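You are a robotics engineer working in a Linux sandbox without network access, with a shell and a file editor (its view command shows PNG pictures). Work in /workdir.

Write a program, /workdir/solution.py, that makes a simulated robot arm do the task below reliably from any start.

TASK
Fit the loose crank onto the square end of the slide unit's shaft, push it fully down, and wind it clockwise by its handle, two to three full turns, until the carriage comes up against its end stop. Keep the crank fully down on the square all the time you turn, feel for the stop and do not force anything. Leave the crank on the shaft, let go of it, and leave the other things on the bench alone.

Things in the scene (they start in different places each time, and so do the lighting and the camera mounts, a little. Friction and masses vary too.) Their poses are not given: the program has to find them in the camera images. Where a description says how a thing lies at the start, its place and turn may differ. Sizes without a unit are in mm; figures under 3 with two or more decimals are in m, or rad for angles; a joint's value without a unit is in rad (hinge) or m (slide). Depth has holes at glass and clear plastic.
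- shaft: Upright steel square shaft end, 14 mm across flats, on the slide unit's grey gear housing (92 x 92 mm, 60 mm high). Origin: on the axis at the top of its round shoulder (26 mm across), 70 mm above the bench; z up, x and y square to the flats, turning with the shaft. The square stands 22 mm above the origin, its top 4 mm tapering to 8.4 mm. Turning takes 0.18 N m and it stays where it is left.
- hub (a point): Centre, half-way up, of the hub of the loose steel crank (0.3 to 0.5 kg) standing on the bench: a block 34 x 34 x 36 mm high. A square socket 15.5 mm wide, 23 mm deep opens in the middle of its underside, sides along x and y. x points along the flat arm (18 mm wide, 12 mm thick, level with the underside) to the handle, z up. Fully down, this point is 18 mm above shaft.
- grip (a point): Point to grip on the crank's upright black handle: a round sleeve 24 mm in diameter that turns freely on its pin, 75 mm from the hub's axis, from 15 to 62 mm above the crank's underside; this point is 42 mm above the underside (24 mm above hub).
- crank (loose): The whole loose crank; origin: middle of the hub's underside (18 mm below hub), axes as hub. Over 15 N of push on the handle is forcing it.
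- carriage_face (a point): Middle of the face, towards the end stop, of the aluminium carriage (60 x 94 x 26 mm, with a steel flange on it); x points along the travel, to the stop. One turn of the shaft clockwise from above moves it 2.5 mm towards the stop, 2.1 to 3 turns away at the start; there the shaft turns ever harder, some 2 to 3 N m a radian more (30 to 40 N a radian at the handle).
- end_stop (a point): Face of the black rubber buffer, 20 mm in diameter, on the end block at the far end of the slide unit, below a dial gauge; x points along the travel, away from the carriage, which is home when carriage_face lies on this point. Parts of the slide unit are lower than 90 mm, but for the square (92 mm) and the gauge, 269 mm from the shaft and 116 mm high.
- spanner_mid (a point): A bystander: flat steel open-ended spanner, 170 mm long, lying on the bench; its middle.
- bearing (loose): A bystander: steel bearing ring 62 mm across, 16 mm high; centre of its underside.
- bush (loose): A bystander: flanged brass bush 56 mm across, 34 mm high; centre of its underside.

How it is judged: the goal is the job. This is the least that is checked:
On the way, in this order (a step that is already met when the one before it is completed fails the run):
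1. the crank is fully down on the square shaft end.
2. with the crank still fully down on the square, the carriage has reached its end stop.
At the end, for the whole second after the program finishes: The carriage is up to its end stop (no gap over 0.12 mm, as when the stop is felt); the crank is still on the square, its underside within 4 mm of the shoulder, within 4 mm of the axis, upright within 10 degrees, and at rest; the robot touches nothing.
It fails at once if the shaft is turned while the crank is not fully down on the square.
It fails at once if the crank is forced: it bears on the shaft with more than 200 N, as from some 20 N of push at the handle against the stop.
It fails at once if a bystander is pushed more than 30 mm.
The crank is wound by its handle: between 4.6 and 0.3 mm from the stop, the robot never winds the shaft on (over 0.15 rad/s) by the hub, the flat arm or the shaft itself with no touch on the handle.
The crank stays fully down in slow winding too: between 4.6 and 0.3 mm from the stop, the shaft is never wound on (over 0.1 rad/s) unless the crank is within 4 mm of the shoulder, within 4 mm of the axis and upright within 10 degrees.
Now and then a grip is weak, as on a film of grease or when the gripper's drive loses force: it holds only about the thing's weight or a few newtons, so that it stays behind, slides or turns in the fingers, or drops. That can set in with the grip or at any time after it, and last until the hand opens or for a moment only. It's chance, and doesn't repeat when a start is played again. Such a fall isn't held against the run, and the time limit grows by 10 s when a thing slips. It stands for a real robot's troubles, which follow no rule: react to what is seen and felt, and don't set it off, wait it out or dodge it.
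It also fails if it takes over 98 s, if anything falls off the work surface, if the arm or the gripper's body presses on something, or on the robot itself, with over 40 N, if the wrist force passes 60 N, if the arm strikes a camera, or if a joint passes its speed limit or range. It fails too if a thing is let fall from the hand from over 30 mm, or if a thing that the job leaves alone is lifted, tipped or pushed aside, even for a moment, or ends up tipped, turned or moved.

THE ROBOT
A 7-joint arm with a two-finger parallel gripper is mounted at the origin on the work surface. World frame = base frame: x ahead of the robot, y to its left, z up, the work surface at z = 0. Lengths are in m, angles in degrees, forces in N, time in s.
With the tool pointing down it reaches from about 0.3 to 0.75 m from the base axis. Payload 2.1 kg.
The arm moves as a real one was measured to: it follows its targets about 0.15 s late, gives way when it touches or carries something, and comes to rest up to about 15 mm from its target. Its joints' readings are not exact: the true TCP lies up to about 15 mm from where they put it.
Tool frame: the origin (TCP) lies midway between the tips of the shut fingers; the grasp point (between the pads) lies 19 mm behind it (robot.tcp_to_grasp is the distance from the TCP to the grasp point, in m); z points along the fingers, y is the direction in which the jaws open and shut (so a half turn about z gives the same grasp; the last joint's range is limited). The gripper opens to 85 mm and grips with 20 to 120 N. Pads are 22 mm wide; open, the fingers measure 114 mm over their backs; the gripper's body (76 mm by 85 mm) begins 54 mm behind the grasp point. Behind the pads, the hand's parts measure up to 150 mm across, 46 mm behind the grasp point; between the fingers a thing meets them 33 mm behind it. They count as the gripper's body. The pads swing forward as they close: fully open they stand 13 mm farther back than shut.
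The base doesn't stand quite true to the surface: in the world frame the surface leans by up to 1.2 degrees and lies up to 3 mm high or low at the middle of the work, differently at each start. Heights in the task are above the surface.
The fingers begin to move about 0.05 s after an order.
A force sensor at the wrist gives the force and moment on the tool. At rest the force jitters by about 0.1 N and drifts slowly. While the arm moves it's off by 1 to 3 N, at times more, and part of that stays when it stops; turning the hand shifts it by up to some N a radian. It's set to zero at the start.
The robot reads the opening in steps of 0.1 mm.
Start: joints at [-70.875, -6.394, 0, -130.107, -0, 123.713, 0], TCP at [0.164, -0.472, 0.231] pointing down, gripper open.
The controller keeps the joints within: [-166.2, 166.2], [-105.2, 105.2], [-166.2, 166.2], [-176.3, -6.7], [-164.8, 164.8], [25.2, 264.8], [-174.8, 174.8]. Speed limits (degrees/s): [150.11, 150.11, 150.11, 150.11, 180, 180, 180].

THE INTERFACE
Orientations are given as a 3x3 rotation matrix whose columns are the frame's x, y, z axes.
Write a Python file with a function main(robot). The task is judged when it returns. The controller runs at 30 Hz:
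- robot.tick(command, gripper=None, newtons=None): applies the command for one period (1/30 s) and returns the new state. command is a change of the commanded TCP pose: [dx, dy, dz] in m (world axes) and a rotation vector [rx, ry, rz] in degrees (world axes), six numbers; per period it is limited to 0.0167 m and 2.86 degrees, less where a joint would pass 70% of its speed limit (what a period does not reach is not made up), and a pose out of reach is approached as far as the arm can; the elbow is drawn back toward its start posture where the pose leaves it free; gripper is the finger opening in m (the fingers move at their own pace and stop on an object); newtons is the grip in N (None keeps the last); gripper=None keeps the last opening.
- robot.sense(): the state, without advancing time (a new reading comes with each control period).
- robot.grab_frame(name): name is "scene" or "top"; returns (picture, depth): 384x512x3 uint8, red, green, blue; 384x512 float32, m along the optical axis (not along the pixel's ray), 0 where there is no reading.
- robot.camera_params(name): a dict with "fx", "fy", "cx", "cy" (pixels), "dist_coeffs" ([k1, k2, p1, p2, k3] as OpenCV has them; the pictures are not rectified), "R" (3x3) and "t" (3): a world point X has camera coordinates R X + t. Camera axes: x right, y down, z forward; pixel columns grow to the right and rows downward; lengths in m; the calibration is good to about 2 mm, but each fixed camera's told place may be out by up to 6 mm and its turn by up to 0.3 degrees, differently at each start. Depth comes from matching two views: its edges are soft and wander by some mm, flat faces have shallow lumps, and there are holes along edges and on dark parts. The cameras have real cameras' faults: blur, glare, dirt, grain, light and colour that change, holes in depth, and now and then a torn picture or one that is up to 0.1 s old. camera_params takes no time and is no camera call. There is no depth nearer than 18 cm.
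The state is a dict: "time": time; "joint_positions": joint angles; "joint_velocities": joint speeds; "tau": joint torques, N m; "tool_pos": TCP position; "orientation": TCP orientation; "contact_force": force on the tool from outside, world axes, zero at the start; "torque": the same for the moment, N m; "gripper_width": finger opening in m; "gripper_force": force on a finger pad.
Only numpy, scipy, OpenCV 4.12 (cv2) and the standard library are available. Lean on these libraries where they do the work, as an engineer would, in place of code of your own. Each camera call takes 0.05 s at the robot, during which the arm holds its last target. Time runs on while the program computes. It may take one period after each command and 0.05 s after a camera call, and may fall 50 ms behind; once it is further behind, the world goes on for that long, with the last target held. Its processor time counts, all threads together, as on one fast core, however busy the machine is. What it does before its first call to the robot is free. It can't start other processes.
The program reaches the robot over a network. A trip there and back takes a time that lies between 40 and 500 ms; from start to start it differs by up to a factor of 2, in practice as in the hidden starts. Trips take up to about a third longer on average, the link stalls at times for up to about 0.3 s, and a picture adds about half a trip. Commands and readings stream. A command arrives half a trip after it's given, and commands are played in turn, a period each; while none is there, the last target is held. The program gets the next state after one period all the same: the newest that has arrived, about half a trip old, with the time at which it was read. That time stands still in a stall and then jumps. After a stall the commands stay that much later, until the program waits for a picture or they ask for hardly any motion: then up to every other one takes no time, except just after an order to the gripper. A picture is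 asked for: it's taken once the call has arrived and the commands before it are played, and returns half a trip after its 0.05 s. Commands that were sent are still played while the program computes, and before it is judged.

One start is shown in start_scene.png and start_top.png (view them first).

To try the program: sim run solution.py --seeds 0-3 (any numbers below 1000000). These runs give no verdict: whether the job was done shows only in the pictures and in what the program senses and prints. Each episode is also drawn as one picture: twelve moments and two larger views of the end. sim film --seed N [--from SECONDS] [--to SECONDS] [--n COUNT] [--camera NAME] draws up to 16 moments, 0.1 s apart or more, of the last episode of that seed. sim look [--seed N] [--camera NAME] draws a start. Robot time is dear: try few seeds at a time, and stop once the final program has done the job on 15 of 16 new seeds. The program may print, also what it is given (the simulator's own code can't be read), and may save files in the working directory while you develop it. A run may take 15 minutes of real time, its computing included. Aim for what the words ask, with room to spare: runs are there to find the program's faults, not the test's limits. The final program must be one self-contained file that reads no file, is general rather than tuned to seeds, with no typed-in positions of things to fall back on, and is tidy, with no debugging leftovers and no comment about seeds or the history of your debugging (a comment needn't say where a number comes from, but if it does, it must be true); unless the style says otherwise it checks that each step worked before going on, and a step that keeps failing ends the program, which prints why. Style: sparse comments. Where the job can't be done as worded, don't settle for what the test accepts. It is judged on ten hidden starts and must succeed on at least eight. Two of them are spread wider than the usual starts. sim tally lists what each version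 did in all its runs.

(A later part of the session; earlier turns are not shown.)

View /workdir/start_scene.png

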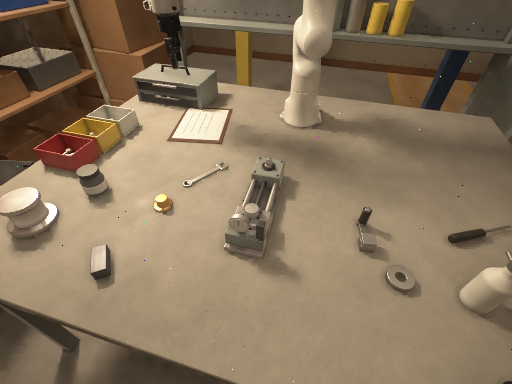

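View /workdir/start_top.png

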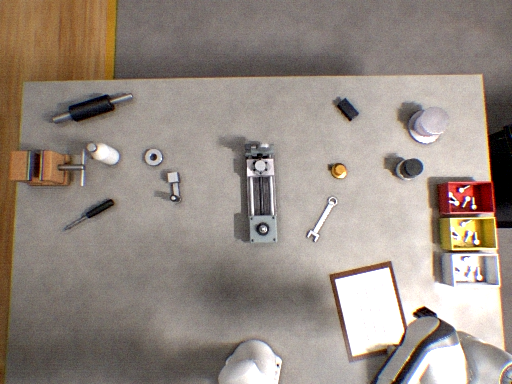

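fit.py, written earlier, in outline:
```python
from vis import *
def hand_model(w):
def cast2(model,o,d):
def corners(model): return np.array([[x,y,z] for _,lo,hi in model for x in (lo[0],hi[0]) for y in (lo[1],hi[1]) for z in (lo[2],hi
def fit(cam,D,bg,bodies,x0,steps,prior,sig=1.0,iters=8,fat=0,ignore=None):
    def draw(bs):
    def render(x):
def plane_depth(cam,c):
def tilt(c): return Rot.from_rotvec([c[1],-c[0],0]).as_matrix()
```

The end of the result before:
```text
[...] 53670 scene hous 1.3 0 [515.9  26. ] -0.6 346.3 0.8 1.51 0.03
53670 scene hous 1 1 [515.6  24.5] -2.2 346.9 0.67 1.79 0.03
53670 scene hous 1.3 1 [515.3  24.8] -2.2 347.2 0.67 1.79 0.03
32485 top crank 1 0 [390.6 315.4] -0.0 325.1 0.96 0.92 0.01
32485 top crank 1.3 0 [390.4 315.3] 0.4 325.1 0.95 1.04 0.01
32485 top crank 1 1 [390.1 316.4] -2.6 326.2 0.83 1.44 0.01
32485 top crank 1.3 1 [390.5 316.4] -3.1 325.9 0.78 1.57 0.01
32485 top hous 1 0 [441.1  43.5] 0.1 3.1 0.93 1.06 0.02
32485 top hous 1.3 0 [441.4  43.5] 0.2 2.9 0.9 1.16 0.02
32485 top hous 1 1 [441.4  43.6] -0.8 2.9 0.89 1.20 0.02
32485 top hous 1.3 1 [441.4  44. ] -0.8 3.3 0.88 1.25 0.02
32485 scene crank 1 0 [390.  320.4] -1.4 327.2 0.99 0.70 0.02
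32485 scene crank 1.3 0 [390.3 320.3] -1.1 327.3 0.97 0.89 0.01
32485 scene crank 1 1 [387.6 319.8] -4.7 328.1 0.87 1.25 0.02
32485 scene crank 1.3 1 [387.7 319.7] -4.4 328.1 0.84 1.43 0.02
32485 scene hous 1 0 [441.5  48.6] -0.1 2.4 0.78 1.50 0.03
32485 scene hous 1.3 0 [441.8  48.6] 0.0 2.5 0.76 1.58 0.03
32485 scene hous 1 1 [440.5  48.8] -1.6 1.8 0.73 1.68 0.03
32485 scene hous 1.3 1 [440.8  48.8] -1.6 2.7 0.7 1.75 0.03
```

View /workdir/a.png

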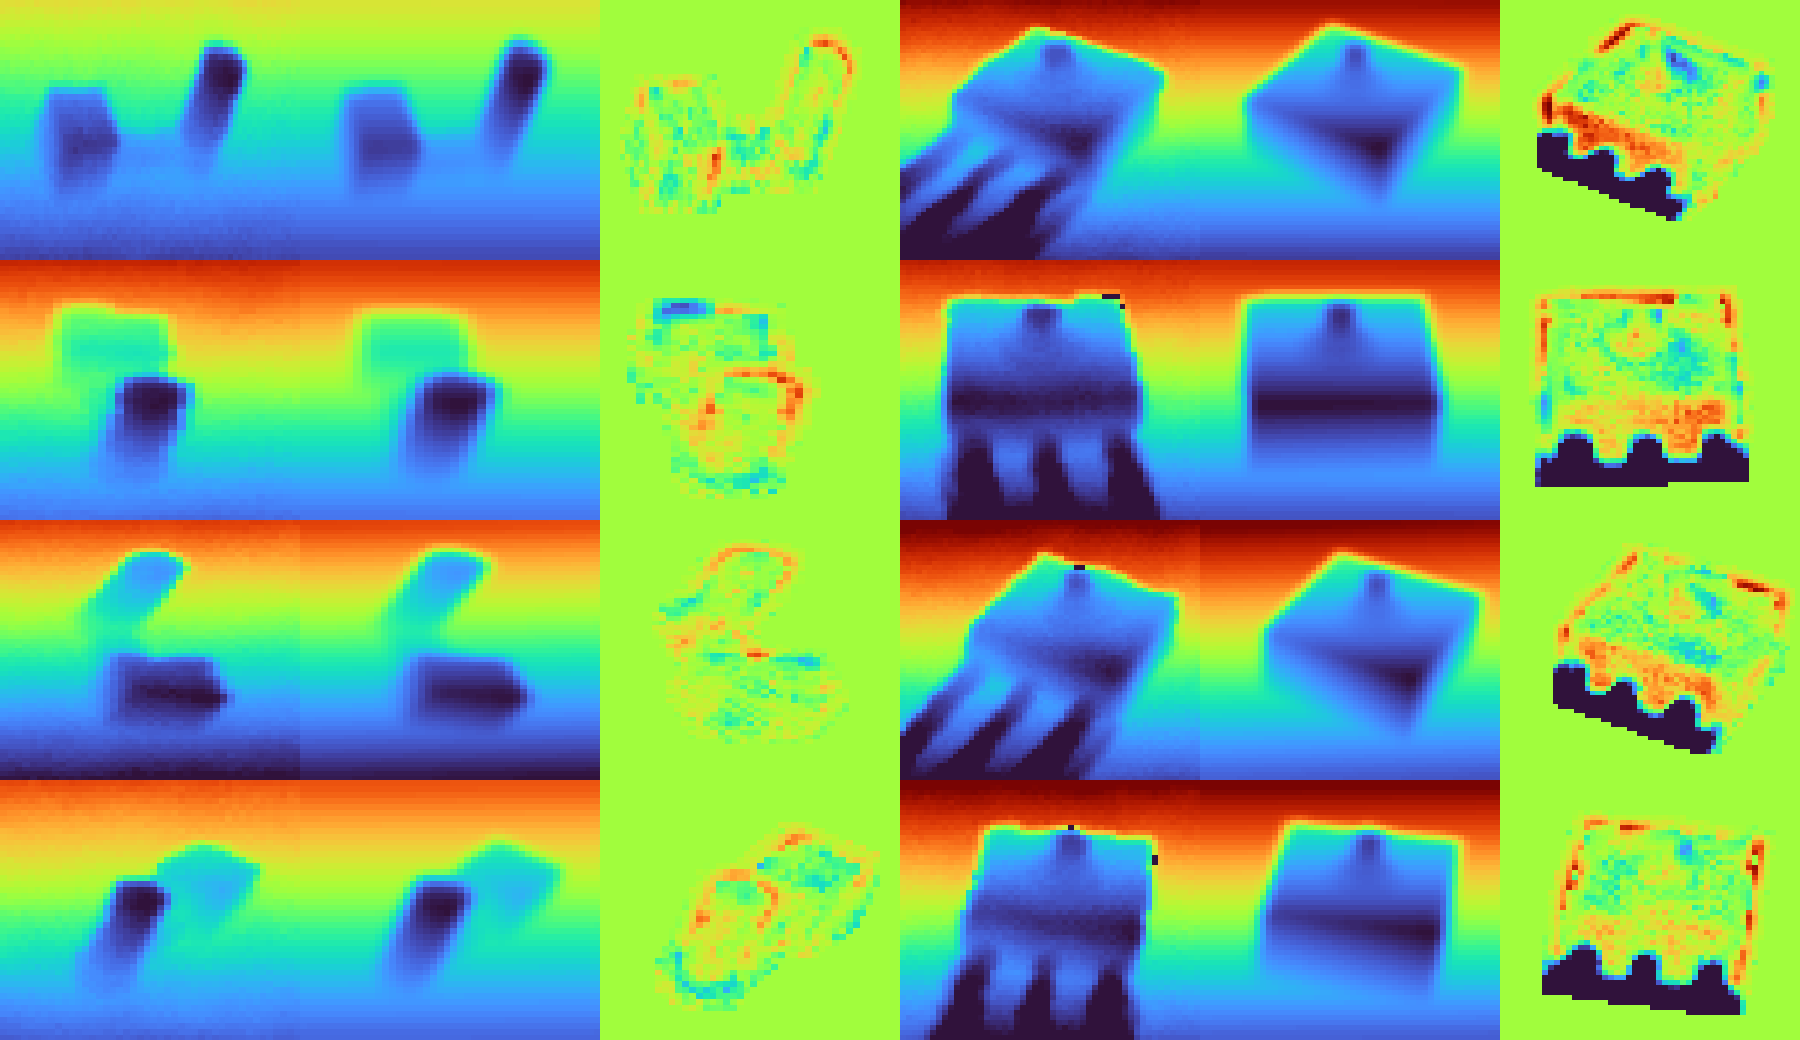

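```bash
cd /workdir; cat > t4.py <<'E'
from fit import *
import pickle,time
np.set_printoptions(precision=2,suppress=True,linewidth=200)
rows=[]
FL=np.diag([1.,-1,-1])
for name in ['41400','20746']:
    d=pickle.load(open(f'data/e_{name}.pkl','rb')); c=Cam(d['cam']['scene'])
    D0=fuse(d['shots']['start'][0]['scene'])[1]; pl=plane(c.cloud(D0)); bg=np.where(np.isfinite(D0),D0,plane_depth(c,pl)); bg=np.clip(bg,.3,3)
    r=[]
    for tag in ('open','shut','hover'):
        fr,s=d['shots'][tag]; D=fuse(fr['scene'])[1]; m=hand_model(s['gripper_width']); R=s['orientation']@FL
        x,q,dbg=fit(c,D,bg,lambda x:[(m,R,x)],s['tool_pos'],[.001]*3,[.02]*3,iters=10)
        print(name,tag,(x-s['tool_pos'])*1e3,q); r.append(show(dbg,(300,400)))
    rows+=r
    L=d['log']; g=lambda k:np.array([l[3][k] for l in L]); R=g('orientation'); k=np.array([l[0] not in('touch','slide','up') for l in L])
    for key in ('contact_force','torque'):
        F=g(key)[k]; A=(R[k]-R[0]).reshape(-1,3); b=np.linalg.lstsq(A[:,:2],F.ravel(),rcond=None)[0]; print(key,b,(F.ravel()-A[:,:2]@b).reshape(-1,3).std(0))
        if key=='contact_force': E=(F.ravel()-A[:,:2]@b).reshape(-1,3); print(E[::60].T)
    print('z contact',g('tool_pos')[:,2].min(), pl@np.r_[g('tool_pos')[g('tool_pos')[:,2].argmin()][:2],1])
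cv2.imwrite('a.png',np.hstack([np.vstack(rows[:3]),np.vstack(rows[3:])]))
E
python3 t4.py
```

View /workdir/a.png

```text
41400 open [-6.5  0.  23.2] 0.5105170902716915
41400 shut [-6.92 -1.08 23.71] 0.43712273641851107
41400 hover [-7.64 -2.04 22.53] 0.44342762063227953
contact_force [-6.51 -3.74] [0.45 0.37 0.55]
[[ 0.08 -0.04 -0.09 -0.19 -0.03 -0.04 -0.04  0.15  0.05  0.23  0.55  0.29 -0.98 -0.37 -0.85]
 [-0.08 -0.39  0.77  0.14 -0.09 -0.05  0.07 -0.04  0.15 -0.15  0.21  0.31 -0.17 -0.83  0.37]
 [-0.02 -0.38  1.24 -0.24  0.13  0.07 -0.08 -0.08  0.05  0.16 -0.42 -0.14  0.04 -1.37  0.32]]
torque [ 0.18 -0.22] [0.02 0.03 0.02]
z contact 0.006596331501272482 0.008935714527045963
20746 open [-5.54 -2.86 16.32] 0.5184766214177979
20746 shut [-5.69 -2.86 19.23] 0.4419340262087664
20746 hover [-6.31 -3.75 19.88] 0.38993390950686324
contact_force [ 4.79 -1.57] [0.46 0.37 0.58]
[[-0.05 -1.39  0.19  0.18 -0.1   0.16  0.13 -0.16  0.03 -0.3   0.52 -0.55  0.07 -0.27 -0.23]
 [-0.03  0.16 -0.07  0.07 -0.07 -0.08  0.31  0.17  0.2   0.55  0.23  0.06 -0.32  1.04  1.47]
 [-0.08 -0.37  1.01 -0.01  0.35  0.    0.28 -0.04  0.14  0.51 -0.33  0.46 -0.13  1.66  0.26]]
torque [0.06 0.03] [0.02 0.03 0.02]
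z contact 0.006653203985924387 -0.0008516328470442765
```

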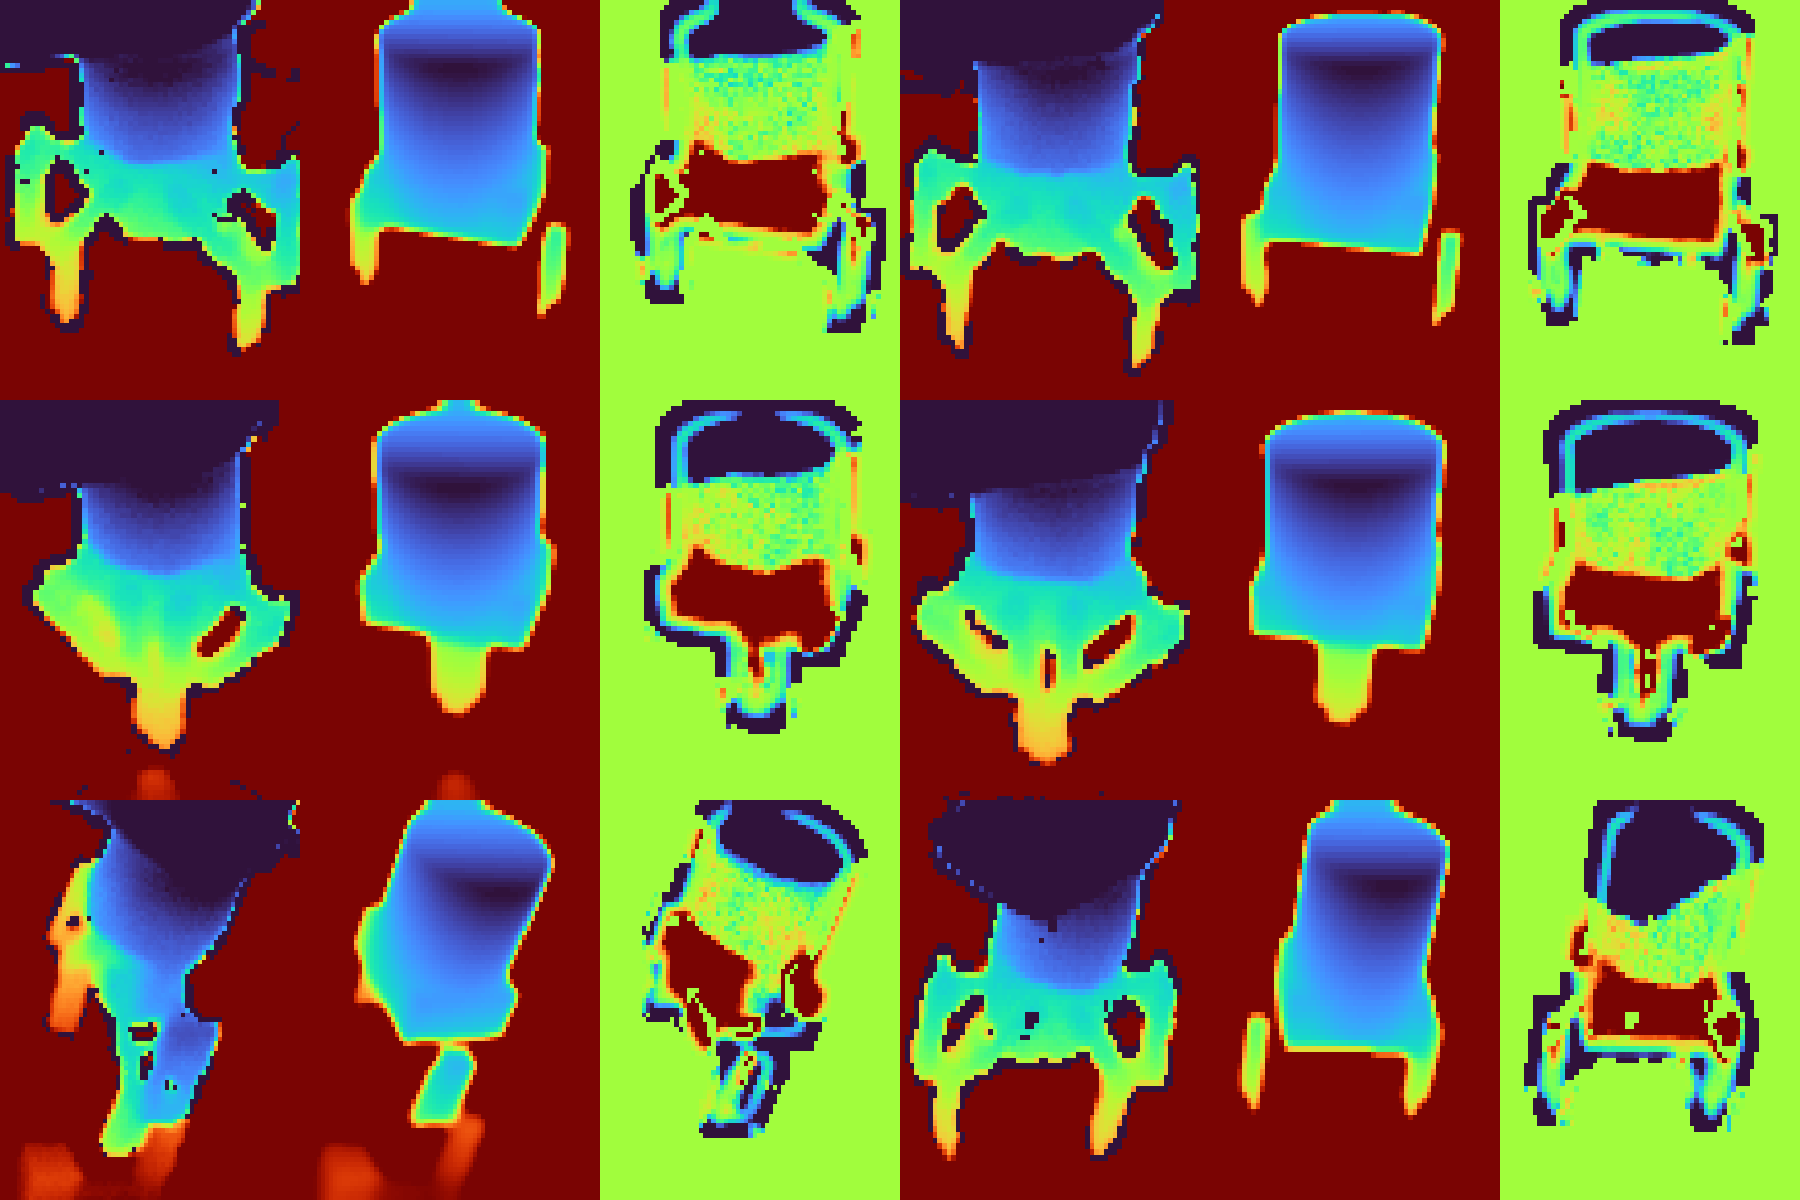

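```bash
cd /workdir; cat > t5.py <<'E'
from fit import *
import pickle
FL=np.diag([1.,-1,-1]); rows=[]
for name in ['41400','20746']:
    d=pickle.load(open(f'data/e_{name}.pkl','rb')); c=Cam(d['cam']['scene']); r=[]
    for tag in ('open','shut','hover'):
        fr,s=d['shots'][tag]; D=fuse(fr['scene'])[1]; R=s['orientation']@FL
        g=np.hypot(*np.gradient(D)); P=(c.cloud(D)[g<.012]-s['tool_pos'])@R*1e3; P=P[(abs(P[:,:2])<90).all(1)&(P[:,2]>-20)&(P[:,2]<220)]
        im=np.full((740,600,3),255,np.uint8)
        for z in range(-20,221,20): cv2.line(im,(0,720-(z+20)*3),(600,720-(z+20)*3),(220,)*3); cv2.putText(im,str(z),(0,720-(z+20)*3),0,.4,(0,0,0))
        for y in range(-80,81,20): cv2.line(im,(300+y*3,0),(300+y*3,740),(220,)*3)
        for p in P:
            col=cv2.applyColorMap(np.uint8([[np.clip((p[0]+10)*4,0,255)]]),cv2.COLORMAP_TURBO)[0,0].tolist()
            cv2.circle(im,(int(300+p[1]*3),int(720-(p[2]+20)*3)),3,col,-1)
        r.append(im)
        if tag=='open':
            for z in range(0,200,10):
                k=(P[:,2]>=z)&(P[:,2]<z+10); Q=P[k]
                if len(Q): print(name,z,'xmax %.0f'%np.percentile(Q[:,0],90),'y %.0f %.0f'%(Q[:,1].min(),Q[:,1].max()))
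    rows.append(np.hstack(r))
cv2.imwrite('a.png',np.vstack(rows))
E
python3 t5.py
```

View /workdir/a.png

```text
41400 20 xmax 4 y -48 53
41400 30 xmax 4 y -48 53
41400 40 xmax 4 y -48 53
41400 50 xmax 5 y -51 57
41400 60 xmax 6 y -66 71
41400 70 xmax 9 y -66 72
41400 80 xmax 10 y -65 70
41400 90 xmax 12 y -64 69
41400 100 xmax 12 y -62 68
41400 110 xmax 7 y -62 67
41400 120 xmax 23 y -29 36
41400 130 xmax 33 y -23 35
41400 140 xmax 32 y -22 36
41400 150 xmax 33 y -21 36
41400 160 xmax 34 y -23 36
41400 170 xmax 32 y -17 35
41400 180 xmax 64 y -36 38
41400 190 xmax 74 y -70 42
20746 10 xmax 6 y -51 49
20746 20 xmax 6 y -51 49
20746 30 xmax 7 y -51 52
20746 40 xmax 9 y -52 52
20746 50 xmax 8 y -68 66
20746 60 xmax 12 y -69 68
20746 70 xmax 12 y -66 67
20746 80 xmax 13 y -65 66
20746 90 xmax 15 y -65 65
20746 100 xmax 9 y -62 64
20746 110 xmax 28 y -33 31
20746 120 xmax 34 y -28 31
20746 130 xmax 34 y -28 30
20746 140 xmax 34 y -30 30
20746 150 xmax 35 y -30 32
20746 160 xmax 34 y -27 32
20746 170 xmax 59 y -34 32
20746 180 xmax 75 y -77 38
20746 190 xmax 72 y -74 38
```

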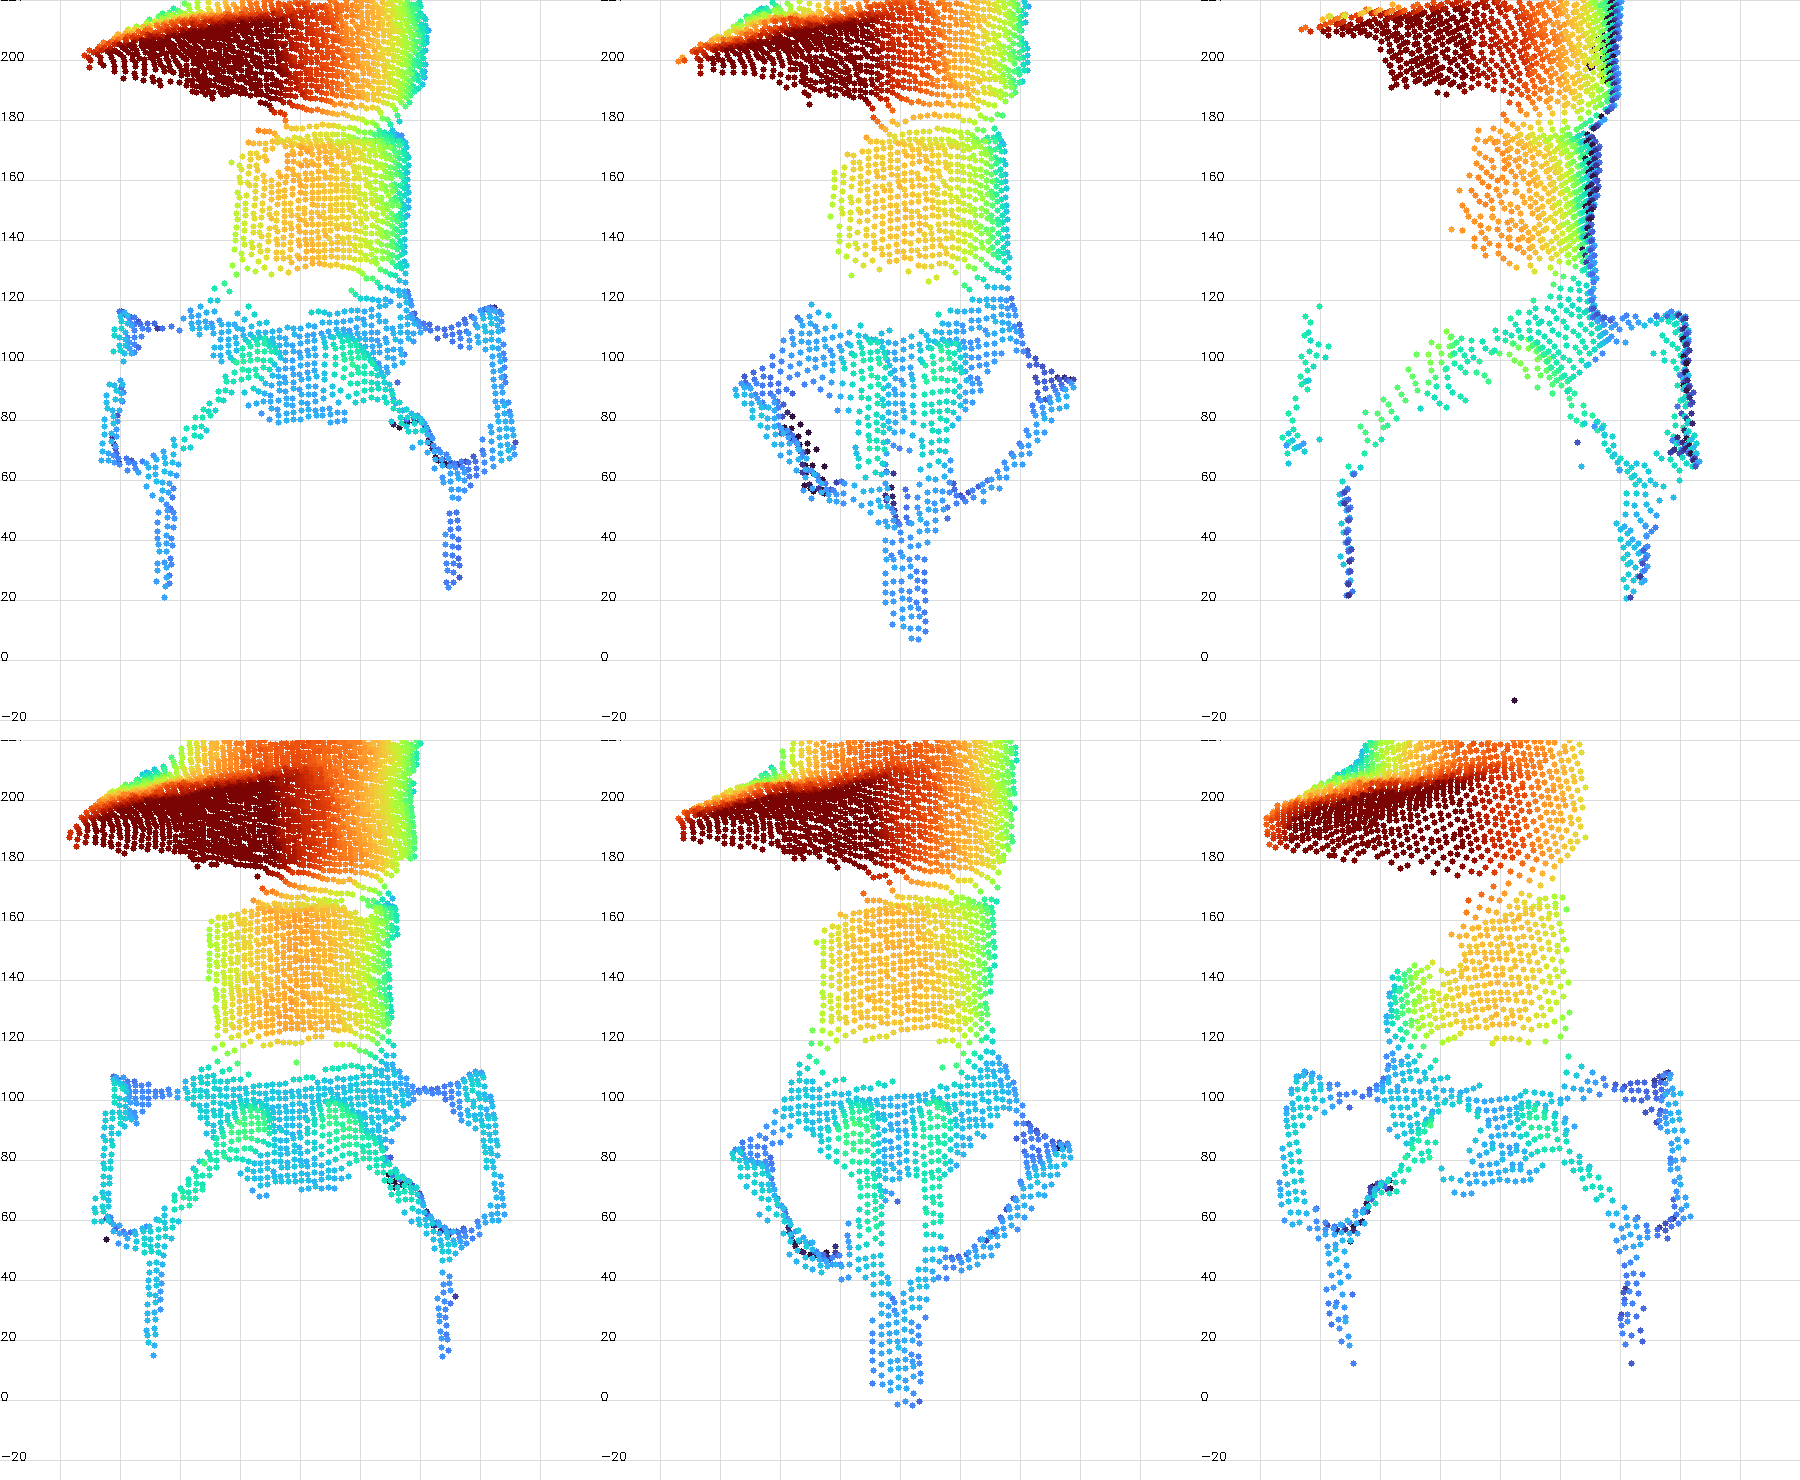

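```bash
cd /workdir; cat > solution.py <<'E'
"""Fit the crank on the slide unit's shaft and wind the carriage up to its end stop."""
import cv2
import numpy as np
from scipy.spatial.transform import Rotation

DT = 1 / 30
UP = np.array([0., 0., 1.])
FLIP = np.diag([1., -1., -1.])
START_POS, START_YAW = np.array([.164, -.472, .231]), np.radians(-70.875)
THROW = .075
SHOULDER, TIP = .070, .092
HUB_GRIP, HANDLE_GRIP = .010, .024  # TCP height above the crank's underside
CELL, MAP_LO, MAP_HI = .003, np.array([.15, -.6]), np.array([.95, .6])


class Failed(Exception):
    pass


def rz(a):
    return Rotation.from_rotvec([0, 0, a]).as_matrix()


def ry(a):
    return Rotation.from_rotvec([0, a, 0]).as_matrix()


def wrap(a):
    return (a + np.pi) % (2 * np.pi) - np.pi


def heading(v):
    return np.arctan2(v[1], v[0])


def box(x0, x1, y0, y1, z0, z1):
    return 'box', np.array([x0, min(y0, y1), z0]) / 1e3, np.array([x1, max(y0, y1), z1]) / 1e3


def cyl(x, r, z0, z1):
    return 'cyl', np.array([x - r, -r, z0]) / 1e3, np.array([x + r, r, z1]) / 1e3


def mirrored(half_x, y0, y1, z0, z1):
    return [box(-half_x, half_x, s * y0, s * y1, z0, z1) for s in (1, -1)]


# Shapes in mm. The hand's have their origin at the TCP and z towards the wrist.
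CRANK = [box(-17, 17, -17, 17, 0, 36), box(0, 75, -9, 9, 0, 12), cyl(75, 12, 0, 63)]
HOUSING = [box(-46, 46, -46, 46, 0, 60), cyl(0, 20, 60, 62), cyl(0, 13, 60, 70), cyl(0, 7.5, 70, 91)]
RAILS = [box(47, 130, -52, 52, 0, 42)]
UNIT = HOUSING + [box(46, 280, -46, 46, 0, 25), box(180, 280, -47, 47, 0, 55),
                  box(262, 276, -25, 25, 0, 110)]
OPEN_HAND = ([cyl(0, 38.5, 124, 175), box(-14, 14, -24, 24, 73, 100), box(-15, 15, -38, 38, 96, 124)]
             + mirrored(11, 42.5, 54, 13, 56) + mirrored(13, 58, 70, 58, 112)
             + mirrored(9, 38, 62, 99, 111) + mirrored(13, 42, 70, 54, 64)
             + mirrored(17, 30, 44, 62, 78) + mirrored(17, 16, 32, 76, 96))
WRIST = [cyl(0, 90, 182, 260)]
HUB_FINGERS = mirrored(11, 17, 29, 1, 44)
KNUCKLES = [box(-20, 20, -45, 45, 42, 60), box(-20, 20, -66, 66, 60, 130)]


def top_height(shape, x, y):
    h = np.zeros(x.shape, np.float32)
    for kind, lo, hi in shape:
        c, r = (lo + hi) / 2, (hi - lo) / 2
        if kind == 'box':
            inside = (abs(x - c[0]) <= r[0]) & (abs(y - c[1]) <= r[1])
        else:
            inside = np.hypot(x - c[0], y - c[1]) <= r[0]
        h[inside] = np.maximum(h[inside], hi[2])
    return h


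def match(heights, shape, mid, half, step, shrink):
    """Best place and turn of an upright shape in a height map: (misfit, x, y, yaw)."""
    cell = CELL * shrink
    n = int(np.hypot(*half) / cell) + 1
    gx, gy = np.mgrid[-n:n + 1, -n:n + 1] * cell
    h = cv2.resize(heights, None, fx=1 / shrink, fy=1 / shrink, interpolation=cv2.INTER_AREA)
    h = cv2.copyMakeBorder(h, n, n, n, n, cv2.BORDER_CONSTANT, value=0)
    found = []
    for a in np.radians(np.arange(0, 360, step)):
        x, y = np.cos(a) * gx + np.sin(a) * gy, np.cos(a) * gy - np.sin(a) * gx
        mask = ((abs(x) < half[0]) & (abs(y) < half[1])).astype(np.float32)
        t = cv2.GaussianBlur(top_height(shape, x + mid, y), (0, 0), .004 / cell) * mask
        misfit = 1 + (cv2.matchTemplate(h * h, mask, cv2.TM_CCORR)
                      - 2 * cv2.matchTemplate(h, t, cv2.TM_CCORR)) / (t * t).sum()
        ij = np.unravel_index(misfit.argmin(), misfit.shape)
        xy = MAP_LO + (shrink - 1) * CELL / 2 + np.array(ij) * cell - mid * rz(a)[:2, 0]
        found.append((misfit[ij], *xy, a))
    return min(found)


def cast(shape, origin, rays):
    """Depth at which each ray (3 x n, in the shape's frame) first meets the shape."""
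    depth = np.full(rays.shape[1], np.inf, np.float32)
    inverse = 1 / np.where(abs(rays) < 1e-9, np.float32(1e-9), rays)
    for kind, lo, hi in shape:
        a, b = ((v - origin).astype(np.float32)[:, None] * inverse for v in (lo, hi))
        near, far = np.minimum(a, b), np.maximum(a, b)
        if kind == 'box':
            near, far = near.max(0), far.min(0)
        else:
            q = (origin - (lo + hi) / 2)[:2].astype(np.float32)
            flat = rays[0] ** 2 + rays[1] ** 2 + 1e-12
            disc = flat * (float(hi[0] - lo[0]) / 2) ** 2 - (q[0] * rays[1] - q[1] * rays[0]) ** 2
            mid, span = -(q @ rays[:2]) / flat, np.sqrt(np.maximum(disc, 0)) / flat
            near, far = np.maximum(near[2], mid - span), np.minimum(far[2], mid + span)
        depth = np.where((near < far) & (near < depth), near, depth)
    return depth


class Camera:
    def __init__(self, robot, name, frames):
        self.robot, self.name = robot, name
        p = robot.camera_params(name)
        self.K = np.array([[p['fx'], 0, p['cx']], [0, p['fy'], p['cy']], [0, 0, 1]])
        self.dist, self.R, self.t = (np.array(p[k], float) for k in ('dist_coeffs', 'R', 't'))
        self.eye = -self.R.T @ self.t
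        self.first = self.depth(frames)
        h, w = self.first.shape
        pixels = np.dstack(np.meshgrid(np.arange(w), np.arange(h))).reshape(-1, 1, 2).astype(float)
        flat = cv2.undistortPoints(pixels, self.K, self.dist).reshape(h, w, 2)
        self.rays = np.dstack([flat, np.ones((h, w))]) @ self.R
        self.plane = self.fit_bench()
        normal = np.r_[-self.plane[:2], 1]
        self.level = Rotation.from_rotvec(np.cross(UP, normal)).as_matrix()
        self.bench = np.clip((self.plane[2] - normal @ self.eye) / np.minimum(self.rays @ normal, -1e-3), 0, 3)

    def depth(self, frames):
        """Median of a few depth frames, NaN where none has a reading."""
        stack = np.array([self.robot.grab_frame(self.name)[1] for _ in range(frames)])
        stack = np.sort(np.where(stack > 0, stack, np.nan), 0)
        n = np.isfinite(stack).sum(0)[None]
        return (np.take_along_axis(stack, (n - 1) // 2, 0) + np.take_along_axis(stack, n // 2, 0))[0] / 2

    def points(self, depth):
        p = (self.eye + self.rays * depth[..., None]).reshape(-1, 3)
        return p[np.isfinite(p[:, 2])]

    def fit_bench(self):
        p = self.points(self.first)[::7]
        p = p[(abs(p - [.5, 0, 0]) < [.25, .4, .04]).all(1)]
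        a, keep = np.c_[p[:, :2], np.ones(len(p))], slice(None)
        for tolerance in (.012, .006, .004, .004):
            plane = np.linalg.lstsq(a[keep], p[keep, 2], rcond=None)[0]
            keep = abs(a @ plane - p[:, 2]) < tolerance
        return plane

    def on_bench(self, xy):
        return np.r_[xy[:2], self.plane @ np.r_[xy[:2], 1]]

    def height_map(self, depth):
        p = self.points(depth)
        h = np.clip(p[:, 2] - p[:, :2] @ self.plane[:2] - self.plane[2], -.005, .13)
        size = ((MAP_HI - MAP_LO) / CELL).astype(int)
        ij = np.rint((p[:, :2] - MAP_LO) / CELL).astype(int)
        ok = ((ij >= 0) & (ij < size)).all(1)
        index = np.ravel_multi_index(ij[ok].T, size)

        def spread(weights):
            a = np.bincount(index, weights, size.prod()).reshape(size).astype(np.float32)
            return cv2.GaussianBlur(a, (0, 0), .6) + .01 * cv2.GaussianBlur(a, (0, 0), 2.5)
        return spread(h[ok]) / (spread(None) + 1e-9)

    def fit(self, depth, behind, bodies, start, prior, hidden=None, rounds=10):
        """Adjust a pose until the rendered depth matches the measured one.

        A pose is a position and then any angles. bodies(pose) lists (shape, R, position) to draw
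        in front of the depth image `behind`; pixels covered by hidden(pose) are left out.
        Returns the pose and the share of pixels that agree with it.
        """
        corners = np.vstack([np.array(np.meshgrid(*zip(lo, hi))).reshape(3, -1).T @ R.T + p
                             for shape, R, p in bodies(start) for _, lo, hi in shape])
        uv = cv2.projectPoints(corners, cv2.Rodrigues(self.R)[0], self.t, self.K, self.dist)[0][:, 0]
        (u0, v0), (u1, v1) = np.maximum([uv.min(0) - 8, uv.max(0) + 9], 0).astype(int)
        window = np.s_[v0:v1, u0:u1]
        seen = depth[window]
        if min(seen.shape) < 8:
            return start, 0.
        rays = cv2.resize(self.rays[window].astype(np.float32), None, fx=2, fy=2).reshape(-1, 3).T.copy()
        back = cv2.resize(behind[window].astype(np.float32), None, fx=2, fy=2)

        def draw(items):
            z = np.min([cast(s, R.T @ (self.eye - p), R.T.astype(np.float32) @ rays) for s, R, p in items], 0)
            return z.reshape(back.shape)

        def halve(image):
            return cv2.resize(image.astype(np.float32), seen.shape[::-1], interpolation=cv2.INTER_AREA)

        def render(pose):
            return 1 / cv2.GaussianBlur(halve(1 / np.minimum(draw(bodies(pose)), back)), (0, 0), .95)

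        def cover(items, grow):
            return cv2.dilate(halve(np.isfinite(draw(items))), np.ones((grow, grow))) > 0

        pose = np.array(start, float)
        steps = np.r_[[.001] * 3, [.02] * (len(pose) - 3)]
        pull = np.diag((3 * steps / prior) ** 2)
        for i in range(rounds):
            use = cover(bodies(pose), 5) & np.isfinite(seen)
            if hidden:
                use &= ~cover(hidden(pose), 3)
            if use.sum() < 40:
                return pose, 0.
            model = render(pose)
            sigma = np.hypot(.002, .35 * cv2.dilate(np.hypot(*np.gradient(model)), np.ones((3, 3))))[use]
            error = (seen - model)[use] / sigma
            jac = np.array([(render(pose + e) - render(pose - e))[use] / (2 * sigma) for e in np.diag(steps)])
            weighted = jac / (1 + (error / max(1.5, 8 * .6 ** i)) ** 2)
            change = np.linalg.solve(weighted @ jac.T + pull, weighted @ error - pull @ ((pose - start) / steps))
            pose += change * steps
            if i > 3 and abs(change).max() < .1:
                break
        return pose, np.mean(abs(error) < 2)


class Arm:
    """Keeps the commanded pose and takes the sensor's offset out of the force."""

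    def __init__(self, robot, level):
        self.robot, self.level = robot, level
        self.state = robot.sense()
        self.target, self.yaw = START_POS.copy(), START_YAW
        self.target_R = rz(START_YAW) @ FLIP
        self.first_R = self.R
        self.bias, self.zero = np.zeros(3), np.zeros(3)
        self.recent = [self.state]

    pos = property(lambda self: np.array(self.state['tool_pos']))
    R = property(lambda self: np.array(self.state['orientation']))
    time = property(lambda self: self.state['time'])
    width = property(lambda self: self.state['gripper_width'])
    true_yaw = property(lambda self: self.yaw + wrap(heading(self.R[:, 0]) - self.yaw))

    def mean(self, key, n):
        return np.mean([s[key] for s in self.recent[-n:]], 0)

    def force(self, n=3):
        return self.mean('contact_force', n) - (self.R - self.first_R) @ self.bias - self.zero

    def learn_bias(self):
        """With an empty hand: the offset that is fixed to the sensor shows as the hand turns."""
        states = self.recent[-150:]
        turn = np.vstack([(s['orientation'] - self.first_R)[:, :2] for s in states])
        forces = np.hstack([s['contact_force'] for s in states])
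        self.bias[:2] = np.linalg.solve(turn.T @ turn + .05 * np.eye(2), turn.T @ forces)

    def tare(self):
        self.zero = self.zero + self.force(6)

    def step(self, target=None, yaw=None, **grip):
        target = self.target if target is None else np.array(target)
        self.yaw = self.yaw if yaw is None else yaw
        R = self.level @ rz(self.yaw) @ FLIP
        turn = Rotation.from_matrix(R @ self.target_R.T).as_rotvec(degrees=True)
        self.state = self.robot.tick(np.r_[target - self.target, turn], **grip)
        self.target, self.target_R = target, R
        self.recent.append(self.state)

    def wait(self, seconds, **grip):
        for _ in range(round(seconds / DT)):
            self.step(**grip)

    def move(self, goal, yaw=None, speed=.3, stop=None, **grip):
        """Smooth straight move; False if stop() cut it short."""
        start, yaw0 = self.target, self.yaw
        shift, turn = goal - start, 0 if yaw is None else yaw - yaw0
        length = np.linalg.norm(shift)
        n = int(max(1.5 * length / speed, 1.5 * abs(turn) / 1.4, np.sqrt(6 * length / 1.0), .15) / DT) + 1
        for u in np.arange(1, n + 1) / n:
            s = u * u * (3 - 2 * u)
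            self.step(start + s * shift, yaw0 + s * turn, **grip)
            if stop and stop():
                return False
        return True

    def correction(self, error):
        """Change of target for one period that works an error off against the joints' friction."""
        return DT * (1.8 * error + np.clip(3 * error, -.003, .003))

    def settle(self, goal, tolerance=.0015, limit=1.5):
        self.wait(.3)
        for _ in range(round(limit / DT)):
            if np.linalg.norm(goal - self.pos) < tolerance:
                break
            self.step(self.target + self.correction(goal - self.pos))

    def close(self, newtons):
        self.wait(.3, gripper=0., newtons=newtons)
        for _ in range(45):
            if np.ptp([s['gripper_width'] for s in self.recent[-6:]]) < .0003 and self.state['gripper_force'] > 2:
                break
            self.step()

    def open(self, width):
        for _ in range(45):
            self.step(gripper=width)
            if self.width > width - .004:
                break


class Job:
    """Things are placed in the scene camera's frame; `offset` is that frame less the arm's readings."""

    def __init__(self, robot):
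        self.top, self.scene = Camera(robot, 'top', 3), Camera(robot, 'scene', 5)
        self.arm = Arm(robot, self.scene.level)
        self.up = self.scene.level[:, 2]
        self.behind = np.where(np.isfinite(self.scene.first), self.scene.first, self.scene.bench)
        self.offset = np.zeros(3)

    def say(self, text):
        print(f'{self.arm.time:5.1f} s  {text}')

    def fit_upright(self, camera, depth, shape, start, prior, hidden=None):
        def placed(s):
            return lambda q: [(s, camera.level @ rz(q[3]), q[:3])]
        return camera.fit(depth, camera.bench, placed(shape), start, prior, hidden and placed(hidden))

    def find_unit(self):
        loose = [.02, .02, .01, .3]
        misfit, x, y, yaw = match(self.top.height_map(self.top.first), UNIT, .117, (.185, .065), 6, 3)
        above, _ = self.fit_upright(self.top, self.top.first, HOUSING,
                                    np.r_[self.top.on_bench([x, y]), yaw], loose, RAILS)
        self.unit, share = self.fit_upright(self.scene, self.scene.first, HOUSING,
                                            np.r_[self.scene.on_bench(above), above[3]], loose, RAILS)
        self.say(f'unit {np.round(self.unit, 4)} {misfit:.2f} {share:.2f}')
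        if misfit > .45 or share < .6:
            raise Failed('the slide unit was not found')
        self.top_to_scene = self.unit[:2] - above[:2]
        self.shaft = self.unit[:3] + SHOULDER * self.up

    def find_crank(self, top_depth, scene_depth):
        misfit, x, y, yaw = match(self.top.height_map(top_depth), CRANK, .035, (.066, .03), 10, 2)
        above, share = self.fit_upright(self.top, top_depth, CRANK,
                                        np.r_[self.top.on_bench([x, y]), yaw], [.02, .02, .005, .3])
        if misfit > .45 or share < .75:
            raise Failed('no crank is to be seen standing on the bench')
        guess = np.r_[self.scene.on_bench(above[:2] + self.top_to_scene), above[3]]
        pose, share2 = self.fit_upright(self.scene, scene_depth, CRANK, guess, [.004, .004, .002, .04])
        self.say(f'crank {np.round(pose, 4)} {np.round(guess, 4)} {misfit:.2f} {share:.2f} {share2:.2f}')
        return pose if share2 > .75 else guess

    def find_hand(self):
        arm = self.arm
        for _ in range(3):
            depth = self.scene.depth(2)
            arm.step()
            R = arm.R @ FLIP
            pose, share = self.scene.fit(depth, self.behind, lambda q: [(OPEN_HAND, R, q)], arm.pos + self.offset,
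                                         [.03] * 3, lambda q: [(WRIST, R, q)])
            self.say(f'hand {np.round(pose - arm.pos, 4)} {share:.2f}')
            if share > .55 and np.linalg.norm(pose - arm.pos) < .035:
                self.offset = pose - arm.pos
                return
        raise Failed('the hand was not found in the picture')

    def see_held(self, frames):
        """Where the crank's origin is, how far it has tipped in the fingers, and how well that fits."""
        arm = self.arm
        depth = self.scene.depth(frames)
        arm.step()
        R = arm.R @ FLIP @ rz(self.flip)

        def bodies(q):
            crank_R = R @ ry(q[3])
            origin = q[:3] - crank_R[:, 2] * .022
            return [(CRANK, crank_R, origin), (HUB_FINGERS, R, fingers(q))]

        def fingers(q):
            return q[:3] + R @ [q[4], 0, q[5]] * .05 - R[:, 2] * (.022 - HUB_GRIP)

        start = np.r_[arm.pos + self.offset + R[:, 2] * (.022 - HUB_GRIP), 0, 0, 0]
        q, share = self.scene.fit(depth, self.behind, bodies, start, [.015, .015, .015, .3, .1, .1],
                                  lambda q: [(KNUCKLES, R, fingers(q))])
        origin = bodies(q)[0][2]
        self.say(f'held {np.round((origin - self.shaft) * 1e3, 1)} pitch {np.degrees(q[3]):.1f} '
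                 f'fingers {np.round(q[4:] * 50, 1)} off {np.round((fingers(q) - arm.pos) * 1e3, 1)} {share:.2f}')
        return origin, q[3], share

    def plan_yaws(self, crank):
        """Hand yaws for picking and fitting that show the crank obliquely to the scene camera."""
        view, plans = heading(self.scene.eye - self.shaft), []
        for flip in (0, np.pi):
            pick = heading(crank) + wrap(crank[3] + flip - heading(crank))
            for side in (1, -1):
                fit = heading(self.shaft) + wrap(view + side * np.radians(125) + flip - heading(self.shaft))
                wrist = max(abs(pick - heading(crank)), abs(fit - heading(self.shaft)))
                cost = abs(fit - pick) + .4 * abs(pick - self.arm.yaw) + 100 * max(wrist - 2.5, 0)
                plans.append((cost, flip, pick, fit))
        return min(plans)[1:]

    def pick(self, crank):
        arm = self.arm
        self.flip, yaw, self.fit_yaw = self.plan_yaws(crank)
        over = crank[:3] + .10 * self.up
        arm.move(np.r_[over[:2], .19], yaw, speed=.45, gripper=.085)
        arm.learn_bias()
        arm.move(over)
        arm.wait(.45)
        self.find_hand()
        arm.tare()
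        goal = crank[:3] + HUB_GRIP * self.up - self.offset
        arm.move(goal + .012 * self.up, speed=.15, gripper=.066)
        arm.move(goal + .003 * self.up, speed=.04)
        arm.settle(goal)
        arm.close(100)
        self.say(f'grip {arm.width:.4f} {np.round(arm.pos - goal, 4)} {np.round(arm.force(), 1)}')
        arm.move(arm.target + .025 * self.up, speed=.1)
        arm.wait(.4)
        self.weight = -arm.force(5)[2]
        self.say(f'weight {self.weight:.2f}')

    def carry(self):
        arm = self.arm
        hover = self.shaft + (TIP - SHOULDER + HUB_GRIP + .022) * self.up - self.offset
        arm.move(np.r_[arm.target[:2], hover[2] + .01])
        arm.move(hover + .01 * self.up, self.fit_yaw)
        arm.move(hover, speed=.04)
        arm.wait(.4)

    def insert(self):
        arm = self.arm
        origin, pitch, share = self.see_held(5)
        arm.tare()
        seat = arm.pos + self.shaft - origin
        tip = seat[2] + TIP - SHOULDER
        self.seat_guess = seat

        def axis_error():
            return (seat + self.up * (arm.pos - seat)[2] - arm.pos) * [1, 1, 0]

        self.phase = 'lower'
        while arm.force(2)[2] < 2 and arm.pos[2] > tip - .007:
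            near = arm.pos[2] - tip < .007
            speed = 0 if near and arm.pos[2] > tip + .002 and np.linalg.norm(axis_error()) > .001 else .006 if near else .015
            arm.step(arm.target + arm.correction(axis_error()) - speed * DT * UP)
        self.say(f'touch depth {(tip - arm.pos[2]) * 1e3:.1f} err {np.round(axis_error() * 1e3, 1)}')
        lead = arm.pos[2] - arm.target[2] + .003
        self.phase = 'press'

        def press(extra=0.):
            f = arm.force()
            side = np.clip(f[:2] * .002, -.008, .008) * DT
            dz = np.clip(arm.pos[2] - lead - extra - arm.target[2], -.02 * DT, .005 * DT)
            return arm.target + np.r_[side, dz]

        for _ in range(20):
            arm.step(press())
        self.phase = 'twist'
        sense = -np.sign(wrap(arm.yaw - heading(self.shaft)))
        yaw0 = arm.yaw
        m0 = arm.mean('torque', 5)[2]
        while tip - arm.pos[2] < .0055:
            if abs(arm.yaw - yaw0) > np.radians(105):
                raise Failed('no drop')
            arm.step(press(), arm.yaw + sense * np.radians(12) * DT)
        self.say(f'drop at {np.degrees(arm.true_yaw - yaw0):.1f}')
        self.phase = 'push'
        yaw = arm.true_yaw + sense * np.radians(1)
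        for i in range(120):
            arm.step(press(.003), arm.yaw + np.clip(yaw - arm.yaw, -.02, .02))
            if i > 10 and arm.force()[2] > 5 and arm.recent[-10]['tool_pos'][2] - arm.pos[2] < .0002:
                break
        self.say(f'seated {np.round((arm.pos - seat) * 1e3, 1)} F {np.round(arm.force(), 1)}')
        origin, pitch, share = self.see_held(3)
        self.axis = arm.pos + (origin - self.offset - arm.pos) * 0 - HUB_GRIP * self.up
        self.angle = arm.true_yaw + self.flip

    def take_handle(self):
        arm = self.arm
        self.phase = 'handle'
        arm.move(arm.pos - .002 * UP)
        arm.open(.066)
        arm.move(self.axis + .036 * self.up)
        goal = self.axis + self.scene.level @ (THROW * rz(self.angle)[:, 0] + HANDLE_GRIP * UP)
        arm.move(goal + .012 * self.up, speed=.15)
        arm.move(goal, speed=.04)
        arm.settle(goal)
        arm.wait(.2)
        arm.tare()
        arm.close(50)
        self.say(f'handle {arm.width:.4f} {np.round(arm.pos - goal, 4)} {np.round(arm.force(), 1)}')

    def wind(self):
        arm, level = self.arm, self.scene.level
        self.phase = 'wind'
        centre = self.axis + HANDLE_GRIP * self.up
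        angle = aim = start = heading(level.T @ (arm.pos - centre))
        trim = level.T @ (arm.target - centre) - THROW * rz(aim)[:, 0]
        speed, drag = 0., []
        while True:
            angle += wrap(heading(level.T @ (arm.pos - centre)) - angle)
            turns = (start - angle) / (2 * np.pi)
            radial, along, upward = (level @ rz(angle)).T @ arm.force(4)
            if .1 < turns < 1.9:
                drag.append(along)
            if turns > 1.9 and along > np.median(drag) + 3.5 or along > 11 or turns > 3.3:
                break
            speed += np.clip((1.1 if turns < 1.9 else .5) - speed, -1.5 * DT, 1.5 * DT)
            aim -= speed * DT
            trim += DT * (.0015 * radial * rz(aim)[:, 0] + .0015 * (upward - 3) * UP)
            arm.step(centre + level @ (THROW * rz(aim)[:, 0] + trim))
        self.say(f'stop at {turns:.2f} turns, drag {np.median(drag):.1f}, {along:.1f}')
        self.phase = 'stop'
        arm.move(centre + level @ (THROW * rz(angle - .08)[:, 0] + trim))
        arm.wait(.6)
        self.say(f'{np.round((level @ rz(angle)).T @ arm.force(4), 1)}')
        arm.move(centre + level @ (THROW * rz(angle)[:, 0] + trim))
        arm.open(.07)
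        arm.move(arm.target + .09 * self.up)
        arm.wait(.3)

    def run(self):
        self.find_unit()
        self.pick(self.find_crank(self.top.first, self.scene.first))
        self.carry()
        self.insert()
        self.take_handle()
        self.wind()


def main(robot):
    try:
        Job(robot).run()
    except Failed as why:
        print('Stopped:', why)
E
cat > devtail.py <<'E'

_main = main
def main(robot):
    import pickle, sys, traceback
    rec = {'log': [], 'frames': [], 'cam': {n: robot.camera_params(n) for n in ('top', 'scene')}}
    jobs = []
    class Tap:
        tcp_to_grasp = robot.tcp_to_grasp
        def sense(s): return robot.sense()
        def camera_params(s, n): return robot.camera_params(n)
        def grab_frame(s, n):
            f = robot.grab_frame(n); rec['frames'].append((n, robot.sense(), f)); return f
        def tick(s, c, **k):
            st = robot.tick(c, **k); a = jobs[0].arm
            f = sys._getframe(1); names = []
            while f and f.f_code.co_name not in ('run', 'main'):
                if isinstance(f.f_locals.get('self'), Job): names.append(f.f_code.co_name)
                f = f.f_back
            rec['log'].append((names[0] + '.' + getattr(jobs[0], 'phase', '') if names else '', a.target + c[:3], a.target_R, st,
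                               st['contact_force'] - (st['orientation'] - a.first_R) @ a.bias - a.zero))
            return st
    init = Job.__init__
    def new(self, r): jobs.append(self); init(self, r)
    Job.__init__ = new
    try: _main(Tap())
    except Exception: traceback.print_exc(file=sys.stdout)
    Job.__init__ = init
    rec['job'] = {k: v for k, v in jobs[0].__dict__.items() if isinstance(v, (float, int, np.ndarray)) and np.size(v) < 20}
    name = int(abs(rec['cam']['top']['t'][0]) * 1e6)
    pickle.dump(rec, open('/workdir/data/r_%d.pkl' % name, 'wb')); print('saved', name)
E
cat > go.sh <<'E'
cat solution.py devtail.py > dev.py; sim run dev.py --seeds $1 | tee -a runs.txt
E
cat > t6.py <<'E'
import pickle,numpy as np,solution as S
np.set_printoptions(precision=2,suppress=True,linewidth=200)
class Fake:
    def __init__(s,d): s.d=d; s.tag='start'; s.i=0
    def camera_params(s,n): return s.d['cam'][n]
    def grab_frame(s,n): f=s.d['shots'][s.tag][0][n]; s.i+=1; return f[s.i%len(f)]
    def sense(s): return s.d['shots'][s.tag][1]
    def tick(s,c,**k): return s.sense()
for name in ['41400','20746']:
    r=Fake(pickle.load(open(f'data/e_{name}.pkl','rb'))); j=S.Job(r); j.find_unit(); j.find_crank(j.top.first,j.scene.first)
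    for r.tag in ('open','hover'):
        np.set_printoptions(precision=4)
        j.offset=np.zeros(3); j.find_hand()
E
python3 t6.py
```

```text
  1.2 s  unit [ 0.5  -0.05  0.01  6.01] 0.19 0.93
  1.2 s  crank [0.51 0.27 0.01 1.93] [0.5  0.27 0.01 1.92] 0.19 0.97 1.00
  5.6 s  hand [-0.0073  0.0005  0.0032] 0.88
 40.1 s  hand [-0.0081 -0.001   0.0035] 0.86
  0.8 s  unit [ 0.5301 -0.0041 -0.003   0.252 ] 0.17 0.94
  0.8 s  crank [ 0.4587  0.1383 -0.0018  0.1614] [ 0.4568  0.1375 -0.0016  0.1582] 0.08 0.98 0.97
  5.4 s  hand [-0.0056 -0.0017 -0.0054] 0.87
 38.2 s  hand [-0.0071 -0.0039 -0.0049] 0.89
```

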